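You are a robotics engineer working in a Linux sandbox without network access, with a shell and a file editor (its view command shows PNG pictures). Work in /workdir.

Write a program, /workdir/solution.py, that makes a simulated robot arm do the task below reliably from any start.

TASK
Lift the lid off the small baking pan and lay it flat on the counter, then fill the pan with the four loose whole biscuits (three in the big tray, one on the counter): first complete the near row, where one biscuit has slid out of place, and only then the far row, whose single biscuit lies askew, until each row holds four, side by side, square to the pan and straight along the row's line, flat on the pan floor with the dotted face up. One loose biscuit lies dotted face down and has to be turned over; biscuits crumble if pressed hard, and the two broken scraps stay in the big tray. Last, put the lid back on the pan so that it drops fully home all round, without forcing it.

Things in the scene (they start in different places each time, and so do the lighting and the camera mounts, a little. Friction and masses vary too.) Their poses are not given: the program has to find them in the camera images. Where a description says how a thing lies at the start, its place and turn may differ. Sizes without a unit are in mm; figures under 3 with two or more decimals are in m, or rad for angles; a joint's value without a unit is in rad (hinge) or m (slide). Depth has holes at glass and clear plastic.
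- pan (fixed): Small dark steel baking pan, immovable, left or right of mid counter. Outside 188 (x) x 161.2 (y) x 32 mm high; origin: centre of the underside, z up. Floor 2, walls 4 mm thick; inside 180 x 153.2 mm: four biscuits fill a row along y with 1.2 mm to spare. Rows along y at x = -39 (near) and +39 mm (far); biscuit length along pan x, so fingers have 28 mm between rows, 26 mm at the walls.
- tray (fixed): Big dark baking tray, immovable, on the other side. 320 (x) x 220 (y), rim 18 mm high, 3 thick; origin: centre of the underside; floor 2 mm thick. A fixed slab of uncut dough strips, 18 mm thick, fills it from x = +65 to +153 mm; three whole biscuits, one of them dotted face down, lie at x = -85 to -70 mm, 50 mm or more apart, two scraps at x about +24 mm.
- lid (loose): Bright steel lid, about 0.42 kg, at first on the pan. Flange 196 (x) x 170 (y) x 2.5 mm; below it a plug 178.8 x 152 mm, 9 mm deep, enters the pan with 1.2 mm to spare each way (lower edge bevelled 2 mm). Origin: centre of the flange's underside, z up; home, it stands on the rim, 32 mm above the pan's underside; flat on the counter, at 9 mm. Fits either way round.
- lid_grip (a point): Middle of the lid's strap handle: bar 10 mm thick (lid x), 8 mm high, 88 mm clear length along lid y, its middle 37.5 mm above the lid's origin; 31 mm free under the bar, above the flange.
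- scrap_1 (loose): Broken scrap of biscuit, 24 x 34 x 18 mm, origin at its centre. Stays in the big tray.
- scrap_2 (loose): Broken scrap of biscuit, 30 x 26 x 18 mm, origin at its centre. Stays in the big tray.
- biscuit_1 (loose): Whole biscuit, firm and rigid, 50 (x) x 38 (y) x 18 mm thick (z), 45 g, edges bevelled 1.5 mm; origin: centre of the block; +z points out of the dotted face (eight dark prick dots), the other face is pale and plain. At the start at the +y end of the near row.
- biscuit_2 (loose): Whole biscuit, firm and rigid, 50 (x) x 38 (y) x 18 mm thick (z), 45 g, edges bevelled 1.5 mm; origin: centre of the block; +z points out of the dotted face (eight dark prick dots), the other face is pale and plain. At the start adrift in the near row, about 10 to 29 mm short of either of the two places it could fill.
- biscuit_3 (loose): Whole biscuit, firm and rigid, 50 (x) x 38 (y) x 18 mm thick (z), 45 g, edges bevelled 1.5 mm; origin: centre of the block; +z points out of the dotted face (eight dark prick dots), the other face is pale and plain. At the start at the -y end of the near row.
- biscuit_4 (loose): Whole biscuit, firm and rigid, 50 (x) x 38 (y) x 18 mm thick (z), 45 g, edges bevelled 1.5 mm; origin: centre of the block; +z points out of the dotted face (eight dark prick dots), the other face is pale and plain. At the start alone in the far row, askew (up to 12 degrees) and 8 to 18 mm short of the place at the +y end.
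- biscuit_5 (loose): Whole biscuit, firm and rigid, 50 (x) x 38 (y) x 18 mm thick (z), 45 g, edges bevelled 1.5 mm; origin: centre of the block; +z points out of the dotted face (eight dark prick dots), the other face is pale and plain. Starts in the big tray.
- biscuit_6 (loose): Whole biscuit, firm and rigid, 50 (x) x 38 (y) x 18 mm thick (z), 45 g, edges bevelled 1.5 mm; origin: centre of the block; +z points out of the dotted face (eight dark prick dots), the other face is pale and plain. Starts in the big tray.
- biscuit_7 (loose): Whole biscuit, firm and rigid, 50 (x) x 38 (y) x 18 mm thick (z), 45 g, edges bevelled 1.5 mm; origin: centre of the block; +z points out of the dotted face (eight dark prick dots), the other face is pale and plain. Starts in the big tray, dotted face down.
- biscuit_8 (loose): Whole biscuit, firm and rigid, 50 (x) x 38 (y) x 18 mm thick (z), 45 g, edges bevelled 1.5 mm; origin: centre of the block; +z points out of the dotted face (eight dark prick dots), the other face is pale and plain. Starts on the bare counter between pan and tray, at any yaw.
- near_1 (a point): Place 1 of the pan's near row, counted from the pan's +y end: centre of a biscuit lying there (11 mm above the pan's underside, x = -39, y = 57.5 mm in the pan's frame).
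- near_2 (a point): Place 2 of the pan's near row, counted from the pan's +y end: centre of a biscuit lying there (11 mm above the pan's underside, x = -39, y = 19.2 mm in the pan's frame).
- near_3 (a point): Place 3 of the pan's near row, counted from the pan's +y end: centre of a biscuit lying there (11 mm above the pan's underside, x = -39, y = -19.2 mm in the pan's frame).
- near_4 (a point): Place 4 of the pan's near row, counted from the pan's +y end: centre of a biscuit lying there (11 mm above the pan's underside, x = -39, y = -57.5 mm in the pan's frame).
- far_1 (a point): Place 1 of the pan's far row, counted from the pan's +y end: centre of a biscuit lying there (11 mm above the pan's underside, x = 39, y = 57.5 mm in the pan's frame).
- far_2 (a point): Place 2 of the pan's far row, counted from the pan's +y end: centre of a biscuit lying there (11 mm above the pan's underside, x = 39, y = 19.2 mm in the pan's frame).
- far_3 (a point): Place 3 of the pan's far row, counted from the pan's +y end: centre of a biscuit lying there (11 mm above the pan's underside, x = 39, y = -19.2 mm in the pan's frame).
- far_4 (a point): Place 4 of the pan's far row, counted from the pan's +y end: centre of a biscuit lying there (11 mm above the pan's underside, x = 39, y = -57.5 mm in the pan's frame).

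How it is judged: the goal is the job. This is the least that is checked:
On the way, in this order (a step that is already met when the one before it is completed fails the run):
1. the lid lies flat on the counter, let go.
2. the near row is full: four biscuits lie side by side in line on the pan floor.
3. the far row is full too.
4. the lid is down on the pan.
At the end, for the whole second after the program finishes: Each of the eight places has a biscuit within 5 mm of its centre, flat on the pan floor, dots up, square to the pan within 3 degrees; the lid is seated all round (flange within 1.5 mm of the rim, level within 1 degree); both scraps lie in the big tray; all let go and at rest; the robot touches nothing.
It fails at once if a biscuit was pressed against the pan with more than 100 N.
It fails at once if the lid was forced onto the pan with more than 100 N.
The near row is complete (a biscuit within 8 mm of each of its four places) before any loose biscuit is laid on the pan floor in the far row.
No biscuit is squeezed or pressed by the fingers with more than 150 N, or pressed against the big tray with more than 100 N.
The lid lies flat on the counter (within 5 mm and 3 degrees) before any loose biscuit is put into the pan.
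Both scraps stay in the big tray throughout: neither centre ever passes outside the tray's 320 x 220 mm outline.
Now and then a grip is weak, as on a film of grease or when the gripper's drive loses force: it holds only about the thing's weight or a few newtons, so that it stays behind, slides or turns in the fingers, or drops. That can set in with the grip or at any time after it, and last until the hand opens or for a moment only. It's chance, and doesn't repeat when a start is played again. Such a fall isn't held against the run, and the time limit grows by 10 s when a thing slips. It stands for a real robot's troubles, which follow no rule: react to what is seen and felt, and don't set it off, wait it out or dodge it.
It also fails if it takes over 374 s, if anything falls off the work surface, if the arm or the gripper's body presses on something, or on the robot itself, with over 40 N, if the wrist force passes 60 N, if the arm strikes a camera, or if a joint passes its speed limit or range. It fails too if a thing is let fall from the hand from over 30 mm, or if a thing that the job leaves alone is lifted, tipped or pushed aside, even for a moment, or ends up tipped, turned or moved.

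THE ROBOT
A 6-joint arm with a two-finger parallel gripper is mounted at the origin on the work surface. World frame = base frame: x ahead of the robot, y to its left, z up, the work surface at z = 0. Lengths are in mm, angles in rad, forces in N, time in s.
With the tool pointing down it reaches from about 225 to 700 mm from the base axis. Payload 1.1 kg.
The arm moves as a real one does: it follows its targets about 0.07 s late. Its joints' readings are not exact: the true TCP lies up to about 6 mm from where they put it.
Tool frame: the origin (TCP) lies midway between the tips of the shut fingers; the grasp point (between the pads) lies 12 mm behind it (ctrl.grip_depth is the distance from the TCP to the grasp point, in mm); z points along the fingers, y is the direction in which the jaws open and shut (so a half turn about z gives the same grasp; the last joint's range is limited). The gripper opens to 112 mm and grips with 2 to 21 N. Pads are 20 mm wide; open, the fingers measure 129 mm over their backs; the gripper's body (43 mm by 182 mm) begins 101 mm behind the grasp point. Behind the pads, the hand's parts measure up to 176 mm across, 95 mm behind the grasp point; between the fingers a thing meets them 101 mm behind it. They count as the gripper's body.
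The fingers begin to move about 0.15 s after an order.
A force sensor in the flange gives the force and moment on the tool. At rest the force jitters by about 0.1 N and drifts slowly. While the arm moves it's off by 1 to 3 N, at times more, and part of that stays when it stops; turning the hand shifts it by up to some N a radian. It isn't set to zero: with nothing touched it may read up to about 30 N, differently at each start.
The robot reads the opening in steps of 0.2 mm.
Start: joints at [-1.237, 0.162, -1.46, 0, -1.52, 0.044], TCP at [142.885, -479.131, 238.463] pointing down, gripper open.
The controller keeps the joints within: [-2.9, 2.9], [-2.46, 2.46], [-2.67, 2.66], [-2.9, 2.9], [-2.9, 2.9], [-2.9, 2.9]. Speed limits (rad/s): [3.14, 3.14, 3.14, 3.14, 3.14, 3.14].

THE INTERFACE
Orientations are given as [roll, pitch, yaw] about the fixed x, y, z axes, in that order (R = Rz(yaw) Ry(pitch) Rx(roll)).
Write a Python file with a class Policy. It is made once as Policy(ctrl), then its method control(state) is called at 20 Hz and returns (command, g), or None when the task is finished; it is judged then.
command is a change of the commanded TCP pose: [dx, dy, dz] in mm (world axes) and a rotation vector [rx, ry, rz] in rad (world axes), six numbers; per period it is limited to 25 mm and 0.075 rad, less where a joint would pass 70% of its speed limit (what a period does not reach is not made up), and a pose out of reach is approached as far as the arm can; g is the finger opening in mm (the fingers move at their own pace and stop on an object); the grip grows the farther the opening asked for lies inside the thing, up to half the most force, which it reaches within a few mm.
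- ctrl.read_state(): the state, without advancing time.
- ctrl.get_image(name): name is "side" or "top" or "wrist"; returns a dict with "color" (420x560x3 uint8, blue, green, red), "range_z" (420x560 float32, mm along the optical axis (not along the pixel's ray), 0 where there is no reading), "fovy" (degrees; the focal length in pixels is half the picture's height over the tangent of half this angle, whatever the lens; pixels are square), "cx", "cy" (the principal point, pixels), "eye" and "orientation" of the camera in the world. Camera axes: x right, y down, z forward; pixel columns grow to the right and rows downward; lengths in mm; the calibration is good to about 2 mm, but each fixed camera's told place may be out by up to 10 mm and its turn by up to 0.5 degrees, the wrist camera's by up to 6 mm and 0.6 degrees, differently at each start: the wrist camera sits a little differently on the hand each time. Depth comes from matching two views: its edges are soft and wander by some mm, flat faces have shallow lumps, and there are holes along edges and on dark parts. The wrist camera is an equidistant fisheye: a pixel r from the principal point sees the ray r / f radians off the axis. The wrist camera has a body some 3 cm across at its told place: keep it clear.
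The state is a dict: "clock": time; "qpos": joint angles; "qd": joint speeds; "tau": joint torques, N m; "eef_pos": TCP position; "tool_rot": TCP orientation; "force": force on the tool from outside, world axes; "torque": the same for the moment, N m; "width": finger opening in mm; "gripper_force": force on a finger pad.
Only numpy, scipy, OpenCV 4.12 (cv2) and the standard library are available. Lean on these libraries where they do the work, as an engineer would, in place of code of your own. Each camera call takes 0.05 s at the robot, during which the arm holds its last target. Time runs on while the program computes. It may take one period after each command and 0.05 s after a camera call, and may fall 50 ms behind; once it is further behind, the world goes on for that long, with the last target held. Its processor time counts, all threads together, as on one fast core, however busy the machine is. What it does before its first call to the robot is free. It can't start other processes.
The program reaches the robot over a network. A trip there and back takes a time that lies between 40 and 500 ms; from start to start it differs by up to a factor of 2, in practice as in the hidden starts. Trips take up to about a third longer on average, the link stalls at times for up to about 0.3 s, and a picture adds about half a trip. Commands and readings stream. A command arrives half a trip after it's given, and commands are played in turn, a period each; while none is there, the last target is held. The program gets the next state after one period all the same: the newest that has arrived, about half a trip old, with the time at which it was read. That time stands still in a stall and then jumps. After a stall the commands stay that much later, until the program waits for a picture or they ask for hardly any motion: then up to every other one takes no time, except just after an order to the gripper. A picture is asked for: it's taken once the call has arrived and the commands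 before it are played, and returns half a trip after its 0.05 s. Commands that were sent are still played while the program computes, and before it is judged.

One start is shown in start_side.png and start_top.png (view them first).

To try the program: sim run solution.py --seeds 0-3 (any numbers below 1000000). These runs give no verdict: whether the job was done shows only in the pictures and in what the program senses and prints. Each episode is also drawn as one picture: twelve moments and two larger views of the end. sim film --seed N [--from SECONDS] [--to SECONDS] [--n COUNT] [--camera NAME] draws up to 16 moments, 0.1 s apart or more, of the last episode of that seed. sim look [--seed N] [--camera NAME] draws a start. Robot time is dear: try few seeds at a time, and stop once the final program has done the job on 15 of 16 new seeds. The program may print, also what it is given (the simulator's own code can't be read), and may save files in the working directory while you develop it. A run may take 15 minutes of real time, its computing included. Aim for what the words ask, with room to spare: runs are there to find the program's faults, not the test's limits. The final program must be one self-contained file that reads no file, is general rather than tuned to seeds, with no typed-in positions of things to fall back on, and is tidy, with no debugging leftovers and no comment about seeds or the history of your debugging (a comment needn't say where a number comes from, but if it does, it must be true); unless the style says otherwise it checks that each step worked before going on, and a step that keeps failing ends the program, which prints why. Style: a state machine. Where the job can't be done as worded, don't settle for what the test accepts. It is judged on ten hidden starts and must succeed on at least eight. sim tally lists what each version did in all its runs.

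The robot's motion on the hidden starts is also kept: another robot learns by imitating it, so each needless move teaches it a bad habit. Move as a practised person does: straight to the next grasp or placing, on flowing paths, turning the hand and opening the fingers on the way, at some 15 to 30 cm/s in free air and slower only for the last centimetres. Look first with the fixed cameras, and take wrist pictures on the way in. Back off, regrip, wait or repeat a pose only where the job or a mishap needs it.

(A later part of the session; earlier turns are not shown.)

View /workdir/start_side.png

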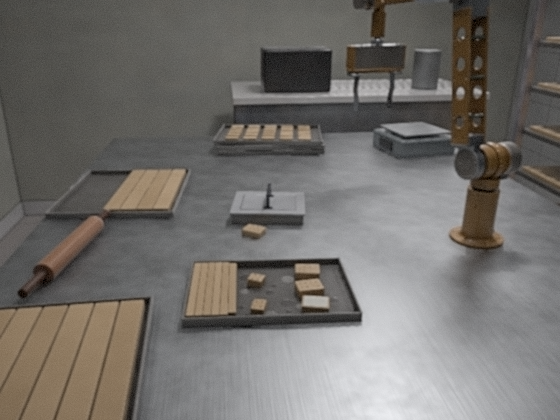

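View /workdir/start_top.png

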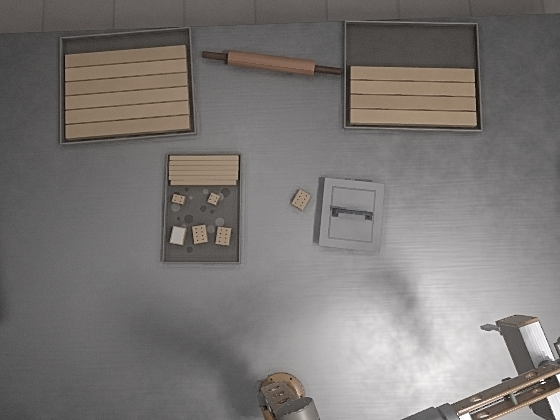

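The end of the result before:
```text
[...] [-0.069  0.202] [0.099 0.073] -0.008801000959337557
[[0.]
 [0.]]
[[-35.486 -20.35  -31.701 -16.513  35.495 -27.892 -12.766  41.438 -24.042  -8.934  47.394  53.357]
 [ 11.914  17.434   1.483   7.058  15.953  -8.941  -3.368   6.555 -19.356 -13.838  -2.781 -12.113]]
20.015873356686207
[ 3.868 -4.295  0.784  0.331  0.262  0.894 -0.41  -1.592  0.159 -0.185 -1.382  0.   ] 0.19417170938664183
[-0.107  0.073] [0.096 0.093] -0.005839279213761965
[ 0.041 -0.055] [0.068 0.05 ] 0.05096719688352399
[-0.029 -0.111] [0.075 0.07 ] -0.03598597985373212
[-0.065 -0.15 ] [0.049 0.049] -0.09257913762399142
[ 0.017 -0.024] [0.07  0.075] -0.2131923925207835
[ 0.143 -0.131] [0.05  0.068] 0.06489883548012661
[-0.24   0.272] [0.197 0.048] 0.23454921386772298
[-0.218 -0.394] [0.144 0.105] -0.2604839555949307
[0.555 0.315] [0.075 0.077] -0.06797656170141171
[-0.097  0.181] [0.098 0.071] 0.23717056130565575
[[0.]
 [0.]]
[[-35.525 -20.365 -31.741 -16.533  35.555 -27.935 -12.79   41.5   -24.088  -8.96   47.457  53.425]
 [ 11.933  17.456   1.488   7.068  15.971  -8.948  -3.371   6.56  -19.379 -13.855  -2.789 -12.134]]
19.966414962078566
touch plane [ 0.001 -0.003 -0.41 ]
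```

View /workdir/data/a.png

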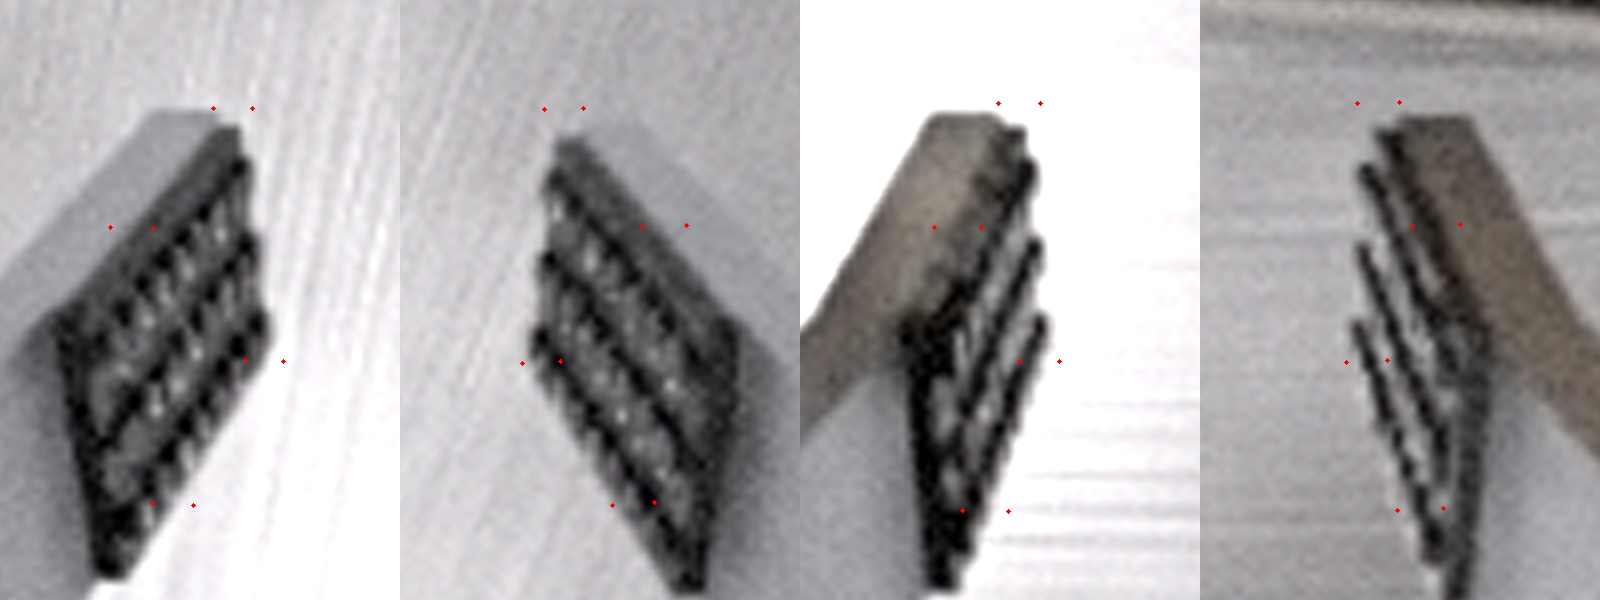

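```bash
cd /workdir; cat > dev/v5.py <<'E'
import pickle,numpy as np,cv2,glob
from scipy.spatial.transform import Rotation as Ro
from scipy.optimize import minimize
from scipy import ndimage as ni
np.set_printoptions(precision=2,suppress=True,linewidth=180)
log,ims=pickle.load(open('data/p2.pkl','rb'))
im=ims[0][1];f=210/np.tan(np.radians(im['fovy'])/2);cx,cy=im['cx'],im['cy']
def proj(P):
    r=np.hypot(P[...,0],P[...,1]);t=np.arctan2(r,P[...,2])
    return np.stack([cx+f*t*P[...,0]/r,cy+f*t*P[...,1]/r],-1)
E0=np.array([67.99,5.59,-173.235]);C0=Ro.from_euler('xyz',[-13.81,.017,89.961],degrees=True)
E=E0+[3.105,-3.925,1.601];C=C0*Ro.from_rotvec(np.radians([.354,.444,.859]))
def outline(b,s,E,C):
    B=np.array([[x,s*(56+y),z] for x in b[:2] for y in b[2:4] for z in b[4:6]])
    H=cv2.convexHull(proj(C.inv().apply(B-E)).astype('f4'))[:,0].astype(float)
    P=[];N=[]
    for a,c in zip(H,np.roll(H,-1,0)):
        d=c-a;L=np.linalg.norm(d);t=np.arange(.5,L,1)[:,None]/L
        P.append(a+t*d);N.append(np.tile([d[1]/L,-d[0]/L],(len(t),1)))
    return np.vstack(P),np.vstack(N),H
def gray(im): return np.log(cv2.GaussianBlur(im['color'].astype('f4').mean(2),(0,0),.6)+10)
def score(G,P,N):
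    a=ni.map_coordinates(G,np.moveaxis(P+N,-1,0)[::-1],order=1);b=ni.map_coordinates(G,np.moveaxis(P-N,-1,0)[::-1],order=1)
    return np.tanh((a-b)/.5).mean(-1)
Gs=[gray(ims[i][1]) for i in (0,5,6)]
r=minimize(lambda b:-sum(score(G,*outline(b,s,E,C)[:2]) for s in(-1,1) for G in Gs),[-8.5,9,.7,3.5,-35,-.5],method='Powell');print(r.x,r.fun);b=r.x
O=[]
for im in [ims[0][1]]+[pickle.load(open(f_,'rb'))[k][1] for f_ in sorted(glob.glob('data/start_*.pkl')) for k in (2,3)]:
    G=gray(im);o=[]
    for s in(-1,1):
        P,N,H=outline(b,s,E0,C0);c=np.zeros(2)
        for st,n in((1,18),(.2,5)):
            g=c+st*np.mgrid[-n:n+1,-n:n+1].reshape(2,-1).T;sc=score(G,P+g[:,None],N);c=g[sc.argmax()]
        o+=[*c,sc.max()]
        m=(H.mean(0)+c).astype(int);I=cv2.resize(im['color'][m[1]-35:m[1]+35,m[0]-22:m[0]+22],None,fx=5,fy=5,interpolation=cv2.INTER_CUBIC)
        I=cv2.convertScaleAbs(I,alpha=1.6);cv2.polylines(I,[((H+c-m+[22,35])*5+2).astype('i4')],True,(0,0,255));O.append(I)
    print(np.array(o))
O=[O[i] for i in range(34) if i<2 or (i-2)%4<2]
cv2.imwrite('data/a.png',np.vstack([np.hstack(O[i:i+6]) for i in (0,6,12)]))
# lid
im=ims[-1][1];Ct=Ro.from_euler('xyz',im['orientation']);R=Ct*C0.inv();p=im['eye']-R.apply(E0);Cw=R*C;Ew=p+R.apply(E)
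v,u=np.mgrid[:420,:560];x=(u-cx)/f;y=(v-cy)/f;r=np.hypot(x,y);k=np.tan(r)/r
P=Cw.apply((np.dstack([x*k,y*k,x*0+1])*im['range_z'][...,None]).reshape(-1,3))+Ew
Q=P[(abs(P[:,2]-35)<3)&(np.hypot(P[:,0]-540,P[:,1]+270)<190)];z=np.median(Q[:,2]);rc=cv2.minAreaRect(Q[:,:2].astype('f4'));print(z,rc)
a=np.radians((rc[2]+45)%90-45);gy,gx=np.mgrid[-110:110:.25,-120:120:.25]
W=np.dstack([rc[0][0]+gx*np.cos(a)-gy*np.sin(a),rc[0][1]+gx*np.sin(a)+gy*np.cos(a),gx*0+z])
uv=proj(Cw.inv().apply(W.reshape(-1,3)-Ew)).reshape(*gx.shape,2).astype('f4')
I=cv2.remap(im['color'],uv[...,0],uv[...,1],cv2.INTER_CUBIC);cv2.imwrite('data/b.png',I)
g=I.mean(2)
for prof,ax in((g[300:580].mean(0),gx[0]),(g[:,250:400].mean(1),gy[:,0]),(g[:,560:700].mean(1),gy[:,0])):
    d=ni.gaussian_filter1d(prof,2,order=1);i=np.where((abs(d)==ni.maximum_filter1d(abs(d),7))&(abs(d)>.5))[0];print([(float(ax[j]),round(d[j],1)) for j in i])
E
python3 dev/v5.py
```

View /workdir/data/a.png

View /workdir/data/b.png

```text
[ -8.6    7.93   0.9    3.04 -34.63  -0.15] -4.022883
[4.6  9.4  0.77 5.6  8.2  0.72]
[ 4.6  -2.8   0.6   0.   -4.    0.65]
[ 4.6  -2.8   0.6   0.   -4.    0.66]
[-5.    6.8   0.72 -5.2   7.    0.58]
[-5.    6.8   0.71 -5.2   7.    0.58]
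[ 5.4  -7.2   0.81  4.2  -7.    0.75]
[ 5.4  -7.2   0.81  4.2  -7.    0.75]
[-1.8   4.4   0.64 -1.    6.    0.78]
[-1.8   4.8   0.64 -1.    6.    0.79]
[-1.    4.4   0.81  0.2   2.4   0.7 ]
[-1.    4.4   0.81  0.    2.    0.7 ]
[5.4  8.4  0.88 2.4  8.6  0.72]
[5.4  8.2  0.88 2.4  8.8  0.71]
[0.6  4.   0.82 3.8  2.2  0.63]
[0.6  4.   0.82 3.8  2.2  0.63]
[2.6  5.4  0.72 7.6  5.4  0.89]
[2.6  5.6  0.72 7.6  5.4  0.89]
35.957968714975706 ((527.177001953125, -254.5816650390625), (224.62026977539062, 289.0019836425781), 4.819110870361328)
[(-113.0, np.float64(-0.6)), (-110.25, np.float64(1.9)), (-86.75, np.float64(-1.3)), (-82.5, np.float64(1.1)), (-37.5, np.float64(-0.5)), (-33.0, np.float64(1.2)), (-24.25, np.float64(-2.5)), (-18.5, np.float64(-3.0)), (-7.0, np.float64(1.3)), (-0.25, np.float64(3.1)), (58.75, np.float64(-1.3)), (63.0, np.float64(1.4)), (85.0, np.float64(-2.5)), (96.75, np.float64(0.5))]
[(-17.75, np.float64(-1.0)), (-0.25, np.float64(1.4)), (1.75, np.float64(-2.5)), (4.5, np.float64(1.9)), (24.75, np.float64(-1.2)), (27.75, np.float64(1.0)), (30.25, np.float64(-0.8)), (34.0, np.float64(0.8)), (39.25, np.float64(-1.0)), (48.5, np.float64(-1.2)), (53.75, np.float64(0.7)), (62.25, np.float64(0.7)), (69.0, np.float64(0.6)), (72.75, np.float64(0.9)), (76.5, np.float64(1.3)), (81.5, np.float64(2.8)), (85.75, np.float64(0.6)), (89.75, np.float64(0.6)), (94.0, np.float64(0.8)), (97.25, np.float64(0.8)), (99.75, np.float64(0.9))]
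[(5.0, np.float64(-2.4)), (8.5, np.float64(1.9)), (31.75, np.float64(-2.2)), (61.5, np.float64(-0.6)), (81.25, np.float64(0.8)), (86.25, np.float64(1.4))]
```

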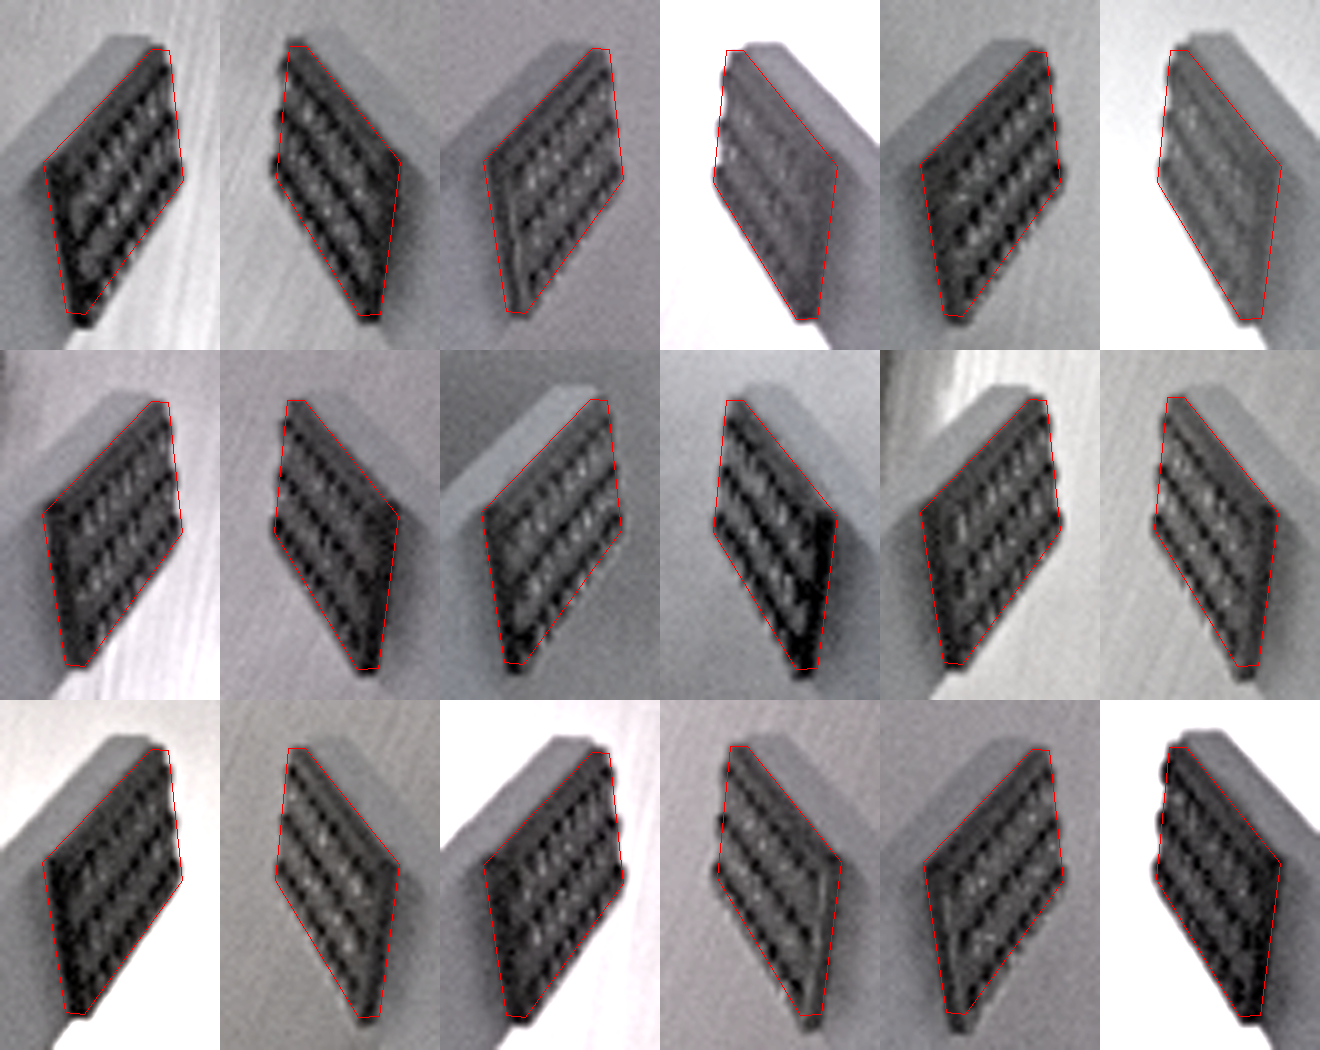

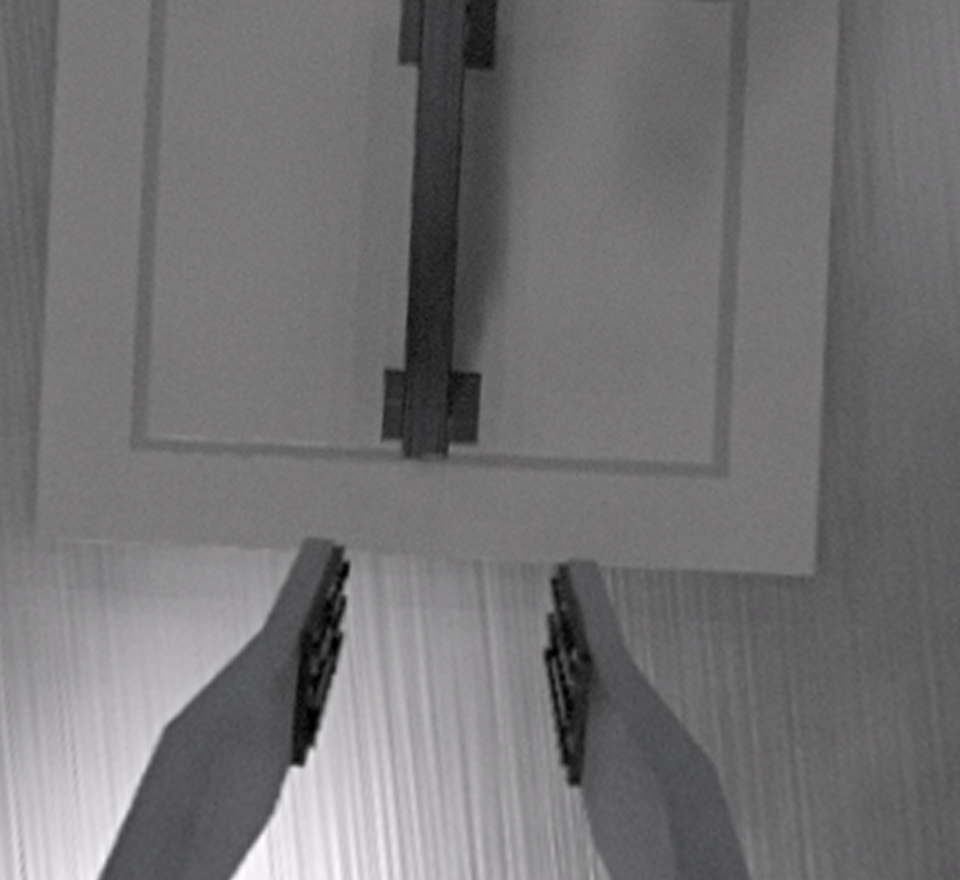

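```bash
cd /workdir; cat > solution.py <<'E'
"""Take the lid off the baking pan, fill the pan with biscuits, put the lid back.

The top camera gives the layout. The wrist camera, calibrated on the finger pads, measures
each thing on the way in and again in the hand. A state machine (class Policy) picks each
next step from what was last seen, so a slipped or dropped thing is simply fetched again.

Lengths are in mm, angles in rad, forces in N. A pose is a 4x4 matrix. Heights count from
the counter as the wrist camera last saw it.
"""
import itertools

import cv2
import numpy as np
from scipy import ndimage
from scipy.optimize import least_squares
from scipy.spatial.transform import Rotation

cv2.setNumThreads(1)

# The things
BISCUIT = np.array([50.0, 38.0, 18.0])
DOTS = np.array([(x, y) for x in (-16.5, -5.5, 5.5, 16.5) for y in (-8.0, 8.0)])
PAN_HALF = np.array([94.0, 80.6])
PAN_INNER_Y = 76.6
PAN_HEIGHT = 32.0
FLOOR = 2.0                                 # thickness of the pan's and the tray's floor
ROWS_X = (-39.0, 39.0)                      # near, far
PLACES_Y = (57.5, 19.2, -19.2, -57.5)
TRAY_HALF = np.array([160.0, 110.0])
SLAB_SIZE = np.array([88.0, 205.0])
SLAB_X = 109.0
LID_HALF = np.array([98.0, 85.0])
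LID_LINE = np.array([73.0, 60.0])           # half size of the rectangle engraved on the lid
LID_FLANGE = 2.5
LID_PLUG = 9.0
LID_BAR = 10.0
LID_GRIP_Z = 23.5                           # TCP above the lid's origin

# The robot
PERIOD = 0.05
START_HAND = np.array([142.885, -479.131, 238.463, -1.281, 0.0, 0.0])
SHOULDER_Z, SHOULDER_Y, UPPER_ARM, FOREARM = 197.33, 14.53, 383.5, 438.43
WRIST_Y, HAND_LENGTH = -36.46, 315.2
JOINT_RANGE = np.array([2.8, 2.35, 2.55, 2.8, 2.8, 2.8])
PAD_BOX = ((-8.6, 7.9), (0.9, 3.0), (-34.6, -0.15))     # dark part, y from the jaw's face
FINGER_HALF_WIDTH, FINGER_THICKNESS = 10.0, 8.5

# The motion
FAST, NEAR, SLOW, CREEP = 270.0, 110.0, 30.0, 12.0      # mm/s
ACCELERATION = 900.0
YAW_RATE, TILT_RATE = 1.2, 1.0
CARRY_Z = 50.0
BUMP_FORCE = 9.0
MAX_TRIES = 5
UP = np.array([0.0, 0.0, 1.0])


class GiveUp(Exception):
    """A step keeps failing."""


# ---------------------------------------------------------------- geometry

def pose(rot=None, pos=(0, 0, 0)):
    T = np.eye(4)
    T[:3, :3] = np.eye(3) if rot is None else rot
    T[:3, 3] = pos
    return T


def spin(rotvec):
    return Rotation.from_rotvec(rotvec).as_matrix()


def euler(angles):
    return Rotation.from_euler("xyz", angles).as_matrix()


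def flat_pose(x, y, z, yaw):
    return pose(spin(UP * yaw), (x, y, z))


def moved(T, offset):
    return pose(T[:3, :3], T[:3, 3] + offset)


def to_world(T, points):
    return points @ T[:3, :3].T + T[:3, 3]


def to_local(T, points):
    return (points - T[:3, 3]) @ T[:3, :3]


def unit(v):
    return v / np.linalg.norm(v)


def wrap(angle, period=2 * np.pi):
    return (angle + period / 2) % period - period / 2


def yaw_of(T):
    return np.arctan2(T[1, 0], T[0, 0])


def tilt_of(T):
    return np.arccos(np.clip(T[2, 2], -1, 1))


def swing(a, b):
    """Rotation vector of the shortest turn that takes unit vector a to b."""
    axis = np.cross(a, b)
    sine = np.linalg.norm(axis)
    return axis * np.arctan2(sine, a @ b) / max(sine, 1e-9)


def half_turned(T):
    return T @ flat_pose(0, 0, 0, np.pi)


def facing_like(T, other):
    """T, or T after a half turn about its z axis, whichever is nearer to the other pose."""
    return T if T[:3, 0] @ other[:3, 0] >= 0 else half_turned(T)


def outside_by(T, half, points):
    """How far points lie outside a rectangle in T's xy plane (negative inside)."""
    return (np.abs(to_local(T, points)[..., :2]) - half).max(-1)


def segment_distance(point, a, b):
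    point, span = (point - a)[..., :2], (b - a)[:2]
    along = np.clip(point @ span / max(span @ span, 1e-6), 0, 1)
    return np.linalg.norm(point - along[..., None] * span, axis=-1)


def half_height(rot):
    """Height of a biscuit's centre above its lowest point."""
    return np.abs(rot[2, :3]) @ BISCUIT / 2


def settled(rot):
    """The nearest orientation in which a biscuit rests on one of its faces."""
    k = np.abs(rot[2]).argmax()
    return spin(swing(rot[:, k] * np.sign(rot[2, k]), UP)) @ rot


def hand_pose(hand):
    """Pose of a hand vector: x, y, z, yaw, and the tilt from pointing down about x and y."""
    return pose(spin([hand[4], hand[5], 0]) @ euler([np.pi, 0, hand[3]]), hand[:3])


def hand_vector(T):
    """Inverse of hand_pose, with the yaw wound so that the last joint is nearest to zero."""
    tilt = swing(-UP, T[:3, 2])
    wrist = T[:3, 3] - HAND_LENGTH * T[:3, 2]
    azimuth = np.arctan2(wrist[1], wrist[0])
    yaw = azimuth + wrap(yaw_of(spin(-tilt) @ T[:3, :3]) - azimuth)
    return np.array([*T[:3, 3], yaw, *tilt[:2]])


def reachable(T):
    """Whether the arm takes this tool pose inside its joint ranges, clear of singularities."""
    wrist_axis = np.zeros(3)
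    for _ in range(4):
        x, y, z = T[:3, 3] - HAND_LENGTH * T[:3, 2] - WRIST_Y * wrist_axis - SHOULDER_Z * UP
        if np.hypot(x, y) < 240:
            return False
        reach = np.sqrt(x * x + y * y - SHOULDER_Y ** 2)
        cosine = (reach ** 2 + z * z - UPPER_ARM ** 2 - FOREARM ** 2) / (2 * UPPER_ARM * FOREARM)
        if abs(cosine) > 0.97:
            return False
        q1 = np.arctan2(y, x) - np.arctan2(SHOULDER_Y, reach)
        bend = np.arccos(cosine)
        q2 = np.arctan2(reach, z) - np.arctan2(FOREARM * np.sin(bend), UPPER_ARM + FOREARM * cosine)
        forearm = euler([0, q2 + bend, q1])
        rest = forearm.T @ half_turned(T)[:3, :3]
        q4 = np.arctan2(rest[1, 2], rest[0, 2])
        q5 = np.arccos(np.clip(rest[2, 2], -1, 1))
        q6 = np.arctan2(rest[2, 1], -rest[2, 0])
        wrist_axis = forearm @ [-np.sin(q4), np.cos(q4), 0]
    return q5 > 0.35 and abs(q4) < 1.7 and bool((np.abs([q1, q2, bend, q4, q5, q6]) < JOINT_RANGE).all())


def fit_plane(points, bands):
    """Centre and upward normal of a plane, refitted to the points within each band in turn."""
    kept = points
    for band in (*bands, None):
        centre = kept.mean(0)
        normal = np.linalg.eigh(np.cov(kept.T))[1][:, 0]
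        if band is not None:
            near = points[np.abs((points - centre) @ normal) < band]
            kept = near if len(near) > 10 else kept
    return centre, normal if normal[2] > 0 else -normal


def main_plane(points, band, min_up):
    """The plane that holds most points (RANSAC), with a normal at least min_up upward."""
    rng = np.random.default_rng(0)
    sample = points[rng.integers(len(points), size=600)]
    a, b, c = sample[:150], sample[150:300], sample[300:450]
    normals = np.cross(b - a, c - a)
    normals /= np.linalg.norm(normals, axis=1, keepdims=True) + 1e-9
    votes = (np.abs(sample @ normals.T - (a * normals).sum(1)) < band).sum(0)
    votes[np.abs(normals[:, 2]) < min_up] = 0
    best = votes.argmax()
    if votes[best] < 60:
        return None
    return fit_plane(points[np.abs((points - a[best]) @ normals[best]) < band], (band, band))


def plane_frame(centre, normal):
    return pose(spin(swing(UP, normal)), centre)


def bounding_rectangle(frame, points):
    """Pose (x along the long side) and size of the tightest rectangle in a frame's xy plane."""
    corners = cv2.boxPoints(cv2.minAreaRect(to_local(frame, points)[:, :2].astype(np.float32)))
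    short, long = sorted((corners[1] - corners[0], corners[2] - corners[1]), key=np.linalg.norm)
    T = frame @ flat_pose(*corners.mean(0), 0, np.arctan2(long[1], long[0]))
    return T, np.linalg.norm([long, short], axis=1)


# ---------------------------------------------------------------- pictures

def disc(size):
    return cv2.getStructuringElement(cv2.MORPH_ELLIPSE, (size, size))


def morph(mask, operation, size):
    return cv2.morphologyEx(mask.astype(np.uint8), operation, disc(size)) > 0


def blobs(mask, min_area):
    """Row and column indices of each connected region of a mask."""
    count, labels, stats, _ = cv2.connectedComponentsWithStats(mask.astype(np.uint8), connectivity=4)
    for i in range(1, count):
        x, y, w, h, area = stats[i]
        if area >= min_area:
            rows, cols = np.nonzero(labels[y:y + h, x:x + w] == i)
            yield rows + y, cols + x


def sample(image, pixels):
    return ndimage.map_coordinates(image, np.moveaxis(pixels, -1, 0)[::-1], order=1)


class Lens:
    """A pinhole or equidistant fisheye camera model."""

    def __init__(self, picture, fisheye):
        rows, cols = picture["range_z"].shape
        self.focal = rows / 2 / np.tan(np.radians(picture["fovy"]) / 2)
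        self.centre = np.array([picture["cx"], picture["cy"]])
        self.fisheye = fisheye
        self.all_rays = self.rays(np.dstack(np.meshgrid(range(cols), range(rows)))).astype(np.float32)

    def rays(self, pixels):
        xy = (pixels - self.centre) / self.focal
        if self.fisheye:
            angle = np.linalg.norm(xy, axis=-1, keepdims=True) + 1e-9
            xy = xy * np.tan(angle) / angle
        return np.concatenate([xy, np.ones_like(xy[..., :1])], -1)

    def pixels(self, points):
        radius = np.linalg.norm(points[..., :2], axis=-1, keepdims=True) + 1e-9
        spread = np.arctan2(radius, points[..., 2:]) / radius if self.fisheye else 1 / points[..., 2:]
        return self.centre + self.focal * spread * points[..., :2]


class View:
    """A picture with the world point of each pixel. Only a wrist view has a tool pose."""

    def __init__(self, picture, lens, camera, tool=None, width=0.0):
        self.lens, self.camera, self.tool, self.width = lens, camera, tool, width
        self.depth = cv2.medianBlur(picture["range_z"], 5)
        self.local = lens.all_rays * self.depth[..., None]
        self.points = self.transformed(camera)
        self.valid = self.depth > 0
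        colour = cv2.GaussianBlur(picture["color"].astype(np.float32), (0, 0), 0.7)
        self.red = np.ascontiguousarray(colour[..., 2])
        self.tan = self.red - colour[..., 0] > 0.2 * (self.red + 5)
        if tool is not None:
            x, y, z = cv2.split(self.transformed(np.linalg.inv(tool) @ camera))
            fingers = (np.abs(x) < 16) & (np.abs(np.abs(y) - width / 2 - 13) < 12) & (z < -1)
            self.hand = fingers | (self.valid & (self.depth < 115))
            self.valid &= ~self.hand

    def transformed(self, T):
        return cv2.transform(self.local, T[:3].astype(np.float32))

    def level(self, pivot, band, floor_height):
        """Turn the view about a pivot and lower it so that the counter is z = 0.

        floor_height gives the expected height at points (NaN where it is in doubt).
        Returns how far the view was lowered.
        """
        points = self.points[::5, ::5][self.valid[::5, ::5]].astype(float)
        points[:, 2] -= floor_height(points)
        reach = 350 if self.tool is not None else 700
        points = points[(np.abs(points[:, 2]) < band) & (np.linalg.norm((points - pivot)[:, :2], axis=1) < reach)]
        if len(points) < 300:
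            return 0.0
        centre, normal = fit_plane(points, (band / 2, band / 4, band / 6))
        rot = spin(swing(normal, UP))
        drop = (rot @ (centre - pivot) + pivot)[2]
        fix = pose(rot, pivot - rot @ pivot - drop * UP)
        self.camera = fix @ self.camera
        self.tool = None if self.tool is None else fix @ self.tool
        self.points = self.transformed(self.camera)
        return drop

    def pixels(self, points):
        return self.lens.pixels(to_local(self.camera, points))

    def on_plane(self, pixels, centre, normal):
        rays = self.lens.rays(pixels) @ self.camera[:3, :3].T
        eye = self.camera[:3, 3]
        return eye + rays * ((centre - eye) @ normal / (rays @ normal))[..., None]

    def facing(self, point, normal):
        return unit(self.camera[:3, 3] - point) @ normal

    def sees_through(self, point):
        """Whether the picture shows empty space at a point."""
        u, v = np.round(self.pixels(point)).astype(int)
        patch = self.depth[max(v - 4, 0):max(v + 5, 0), max(u - 4, 0):max(u + 5, 0)]
        return patch.size == 81 and np.percentile(patch, 10) > to_local(self.camera, point)[2] + 2

    def obstacles(self):
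        """Points on whatever stands above the floors, without the blur round the hand."""
        smooth = cv2.morphologyEx(self.depth, cv2.MORPH_GRADIENT, disc(3)) < 7
        keep = self.valid & smooth & ~morph(self.hand, cv2.MORPH_DILATE, 13) & (self.points[..., 2] > 7)
        return self.points[::3, ::3][keep[::3, ::3]].astype(float)


def calibrate_mount(picture, lens, told_mount, tool, width):
    """The wrist camera's pose on the hand, from the two dark pads and the counter's slope."""
    shade = np.log(cv2.GaussianBlur(picture["color"].astype(np.float32).mean(2), (0, 0), 0.6) + 10)
    box = np.array(list(itertools.product(*PAD_BOX))) + [0, width / 2, 0]
    pads = (box, box * [1, -1, 1])
    view = View(picture, lens, tool @ told_mount, tool, width)
    view.level(tool[:3, 3], 12, lambda points: 0.0)
    up_in_camera = view.camera[2, :3]

    def mount_at(x):
        return pose(told_mount[:3, :3] @ spin(x[3:]), told_mount[:3, 3] + x[:3])

    def find_pad(corners, reach):
        hull = cv2.convexHull(corners.astype(np.float32))[:, 0]
        outline, outward = [], []
        for a, b in zip(hull, np.roll(hull, -1, 0)):
            along = unit(b - a)
            for s in np.arange(0.5, np.linalg.norm(b - a)):
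                outline.append(a + s * along)
                outward.append((along[1], -along[0]))
        shift = np.zeros(2)
        for step, n in ((1.0, reach), (0.2, 4)):
            shifts = shift + step * np.mgrid[-n:n + 1, -n:n + 1].reshape(2, -1).T
            at = shifts[:, None] + outline
            contrast = np.tanh(2 * (sample(shade, at + outward) - sample(shade, at - outward))).mean(1)
            shift = shifts[contrast.argmax()]
        if contrast.max() < 0.25:
            raise GiveUp("the wrist camera does not show the finger pads")
        return corners.mean(0) + shift

    def misfit(x, seen):
        mount = mount_at(x)
        pixels = np.array([lens.pixels(to_local(mount, pad)).mean(0) for pad in pads])
        slope = ((tool @ mount)[:3, :3] @ up_in_camera)[:2]
        return np.r_[(pixels - seen).ravel() / 0.4, slope / 0.004, x[:3] / 4, x[3:] / 0.008]

    x = np.zeros(6)
    for reach in (17, 2):
        seen = [find_pad(lens.pixels(to_local(mount_at(x), pad)), reach) for pad in pads]
        x = least_squares(misfit, x, args=(seen,), x_scale=[1, 1, 1, 0.005, 0.005, 0.005]).x
    return mount_at(x)


def top_view(picture):
    view = View(picture, Lens(picture, False), pose(euler(picture["orientation"]), picture["eye"]))
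    view.level(view.camera[:3, 3], 30, lambda points: 0.0)
    weight = cv2.GaussianBlur(view.valid.astype(np.float32), (0, 0), 1.0)
    view.height = cv2.GaussianBlur(view.points[..., 2] * view.valid, (0, 0), 1.0) / (weight + 1e-6)
    return view


def top_outline(view, region, height):
    points = view.on_plane(np.column_stack(region[::-1]), height * UP, UP)
    return bounding_rectangle(pose(None, height * UP), points)


def spot_lid(view):
    """Rough pose of the lid on the pan in the top view, x pointing away from the robot."""
    for region in blobs(morph((view.height > 19) & (view.height < 90) & ~view.tan, cv2.MORPH_OPEN, 5), 1500):
        T, size = top_outline(view, region, PAN_HEIGHT + LID_FLANGE)
        if np.abs(size - 2 * LID_HALF).max() < 28 and abs(np.median(view.height[region]) - 34) < 8:
            return moved(facing_like(T, np.eye(4)), -LID_FLANGE * UP)
    return None


def spot_tray(view, biscuits):
    """Rough pose of the big tray in the top view, from its slab of dough."""
    for region in blobs(morph(view.tan & (view.height > 8), cv2.MORPH_CLOSE, 3), 1000):
        T, size = top_outline(view, region, 20.0)
        if np.abs(size[::-1] - SLAB_SIZE).max() < 25:
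            options = [T @ flat_pose(0, 0, -20, side * np.pi / 2) @ pose(None, (-SLAB_X, 0, 0)) for side in (1, -1)]
            return max(options, key=lambda tray: sum(outside_by(tray, TRAY_HALF, b) < 0 for b in biscuits))
    return None


def spot_biscuits(view):
    """Rough centres of whole biscuits in the top view; their volume tells them from scraps."""
    raised = (view.height > 7) & (view.height < 65) & (np.linalg.norm(view.points[..., :2], axis=2) < 740)
    tan = view.tan & raised
    pale = view.red > 0.8 * np.median(view.red[tan]) if tan.any() else False
    centres = []
    for region in blobs(morph(tan | (raised & pale), cv2.MORPH_OPEN, 3), 60):
        height = np.percentile(view.height[region], 80)
        points = view.on_plane(np.column_stack(region[::-1]), height * UP, UP).astype(np.float32)
        pixel_area = (np.median(view.depth[region]) / view.lens.focal) ** 2
        share = len(points) * pixel_area * height / BISCUIT.prod()
        if 0.72 < share < 4.5 and view.tan[region].mean() > 0.08:
            count = max(1, round(share / 1.15))
            stop = (cv2.TERM_CRITERIA_MAX_ITER, 20, 0)
            groups = cv2.kmeans(points, count, None, stop, 3, cv2.KMEANS_PP_CENTERS)[2]
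            centres += [np.array([x, y, height / 2]) for x, y, _ in groups if np.hypot(x, y) > 200]
    return centres


def find_lid(view, guess):
    """The lid's pose in a wrist view, from its top plane and its engraved rectangle, or None."""
    points = view.points[::3, ::3][view.valid[::3, ::3] & ~view.tan[::3, ::3]].astype(float)
    points = points[(points[:, 2] > 7) & (outside_by(guess, LID_HALF, points) < 70)]
    plane = main_plane(points, 1.5, 0.75) if len(points) > 500 else None
    if plane is None:
        return None
    centre, normal = plane
    on_top = view.valid & (np.abs(view.points @ normal.astype(np.float32) - centre @ normal) < 2.5)
    on_top = morph(on_top, cv2.MORPH_OPEN, 7)
    regions = list(blobs(on_top, 3000))
    if not regions:
        return None
    rows, cols = (np.concatenate(index) for index in zip(*regions))
    outline, size = bounding_rectangle(plane_frame(*plane), view.points[rows[::3], cols[::3]])
    if np.abs(size - 2 * LID_HALF).max() < 14:
        frame = facing_like(outline, guess)
    else:
        origin = guess[:3, 3] - normal * ((guess[:3, 3] - centre) @ normal)
        frame = pose(spin(swing(guess[:3, 2], normal)) @ guess[:3, :3], origin)

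    grid = np.mgrid[-95:96, -108:109].transpose(1, 2, 0)[..., ::-1].astype(float)
    pixels = view.pixels(to_world(frame, np.dstack([grid, 0 * grid[..., 0]]))).astype(np.float32)
    flat = cv2.remap(view.red, pixels, None, cv2.INTER_LINEAR)
    usable = morph(cv2.remap(on_top.astype(np.uint8), pixels, None, cv2.INTER_NEAREST), cv2.MORPH_ERODE, 5)
    groove = np.clip(cv2.morphologyEx(flat, cv2.MORPH_BLACKHAT, disc(9)) / (flat + 5) - 0.04, 0, 0.1) * usable
    xy, weight = grid[groove > 0], groove[groove > 0]

    def local(x):
        return (xy - x[:2]) @ spin(UP * x[2])[:2, :2]

    def off_line(x):
        return (np.abs(local(x)) - LID_LINE).max(1)

    def match(yaw):
        template = np.zeros((141, 163), np.float32)
        corners = cv2.boxPoints(((81, 70), tuple(2 * LID_LINE), np.degrees(yaw)))
        cv2.polylines(template, [np.round(corners).astype(np.int32)], True, 1.0, 3)
        _, score, _, at = cv2.minMaxLoc(cv2.matchTemplate(groove.astype(np.float32), template, cv2.TM_CCORR))
        return score, at[0] - 27.0, at[1] - 25.0, yaw

    x = np.array(max(match(yaw) for yaw in np.radians(np.arange(-6, 7, 2)))[1:])
    for band in (5.0, 3.5):
        close = np.abs(off_line(x)) < band
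        xy, weight = xy[close], weight[close]
        if len(xy) < 400:
            return None
        x = least_squares(lambda x: off_line(x) * np.sqrt(weight), x, x_scale=[1, 1, 0.01]).x
    on_sides = (np.abs(local(x)) > LID_LINE - 3).sum(0)
    return frame @ flat_pose(x[0], x[1], -LID_FLANGE, x[2]) if on_sides.min() > 120 else None


def find_dots(view):
    """Pixel centres of the dark prick dots on tan faces."""
    bright = cv2.morphologyEx(view.red, cv2.MORPH_CLOSE, disc(13))
    darkness = (1 - view.red / (bright + 1)) * morph(morph(view.tan, cv2.MORPH_CLOSE, 9), cv2.MORPH_ERODE, 3)
    darkness *= view.valid
    dots = []
    for rows, cols in blobs(darkness > 0.2, 5):
        weight = darkness[rows, cols] - 0.15
        spread = np.linalg.eigvalsh(np.cov(rows, cols)) + 0.1
        if len(rows) < 110 and spread[1] < 5 * spread[0]:
            dots.append((np.average(cols, weights=weight), np.average(rows, weights=weight)))
    return np.array(dots).reshape(-1, 2)


def match_dots(xy):
    """Lay the dot pattern on points in a plane: (x, y, yaw, which points fit), or None."""
    z = xy @ [1, 1j]
    model = DOTS @ [1, 1j]
    i, j = np.nonzero(np.triu(np.abs(np.abs(z[:, None] - z) - 11) < 1.5))
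    if not len(i):
        return None
    turn = np.repeat(np.exp(1j * np.angle(z[j] - z[i])), 6)
    origin = np.repeat(z[i], 6) - turn * np.tile(model[:6], len(i))
    gaps = np.abs((origin[:, None] + turn[:, None] * model)[:, :, None] - z)
    gaps = gaps[np.clip(3 - gaps.min(2), 0, 1).sum(1).argmax()]
    found = gaps.min(1) < 2.8
    if found.sum() < 6 or np.ptp(DOTS[found, 0]) < 30:
        return None
    used = gaps.argmin(1)[found]
    a, b = model[found], z[used]
    turn = np.exp(1j * np.angle(np.vdot(a - a.mean(), b - b.mean())))
    origin = b.mean() - turn * a.mean()
    if np.abs(origin + turn * a - b).mean() > 0.9:
        return None
    return origin.real, origin.imag, np.angle(turn), used


def find_dotted(view):
    """Poses of the biscuits that show their dotted face."""
    pixels = find_dots(view)
    points = view.points[tuple(np.round(pixels[:, ::-1]).astype(int).T)].astype(float)
    tan = view.points[::2, ::2][(view.tan & view.valid)[::2, ::2]].astype(float)
    free = points[:, 2] > 5
    found = []
    for first in range(len(points)):
        distance = np.linalg.norm(points - points[first], axis=1)
        if not free[first] or (free & (distance < 21)).sum() < 4:
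            continue
        around = tan[np.linalg.norm(tan - points[free & (distance < 18)].mean(0), axis=1) < 12]
        if len(around) < 20:
            continue
        plane = fit_plane(around, (1.5,))
        near = np.flatnonzero(free & (distance < 40) & (np.abs((points - plane[0]) @ plane[1]) < 5))
        for _ in range(2):
            frame = plane_frame(*plane)
            fit = match_dots(to_local(frame, view.on_plane(pixels[near], *plane))[:, :2])
            if fit is None:
                break
            face = frame @ flat_pose(fit[0], fit[1], 0, fit[2])
            on_face = tan[(np.abs(to_local(face, tan)) < (20, 14, 4)).all(1)]
            plane = fit_plane(on_face, (1.5,)) if len(on_face) > 20 else plane
        if fit is not None and view.facing(*plane) > 0.5:
            free[near[fit[3]]] = False
            found.append(face @ pose(None, (0, 0, -BISCUIT[2] / 2)))
    return found


def pale_share(view, T, side):
    """How much of a biscuit's large face (side +1 or -1 along z) is pale and not tan."""
    grid = np.array(list(itertools.product(range(-15, 16, 5), range(-10, 11, 5), [side * BISCUIT[2] / 2])))
    return 1 - sample(view.tan.astype(np.float32), view.pixels(to_world(T, grid))).mean()


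def biscuit_from_face(view, points):
    """Pose of a biscuit that lies face down or stands on a side, from its points, or None."""
    plane = main_plane(points, 1.2, 0.55)
    if plane is None:
        return None
    on_face = points[np.abs((points - plane[0]) @ plane[1]) < 2.0]
    face, size = bounding_rectangle(plane_frame(*plane), on_face)
    for long, short, deep in ((0, 1, 2), (0, 2, 1), (1, 2, 0)):
        excess = size - BISCUIT[[long, short]]
        if excess.min() < -8 or excess.max() > 6:
            continue
        rot = np.zeros((3, 3))
        rot[:, [long, short, deep]] = face[:3, :3]
        rot[:, 0] *= np.linalg.det(rot)
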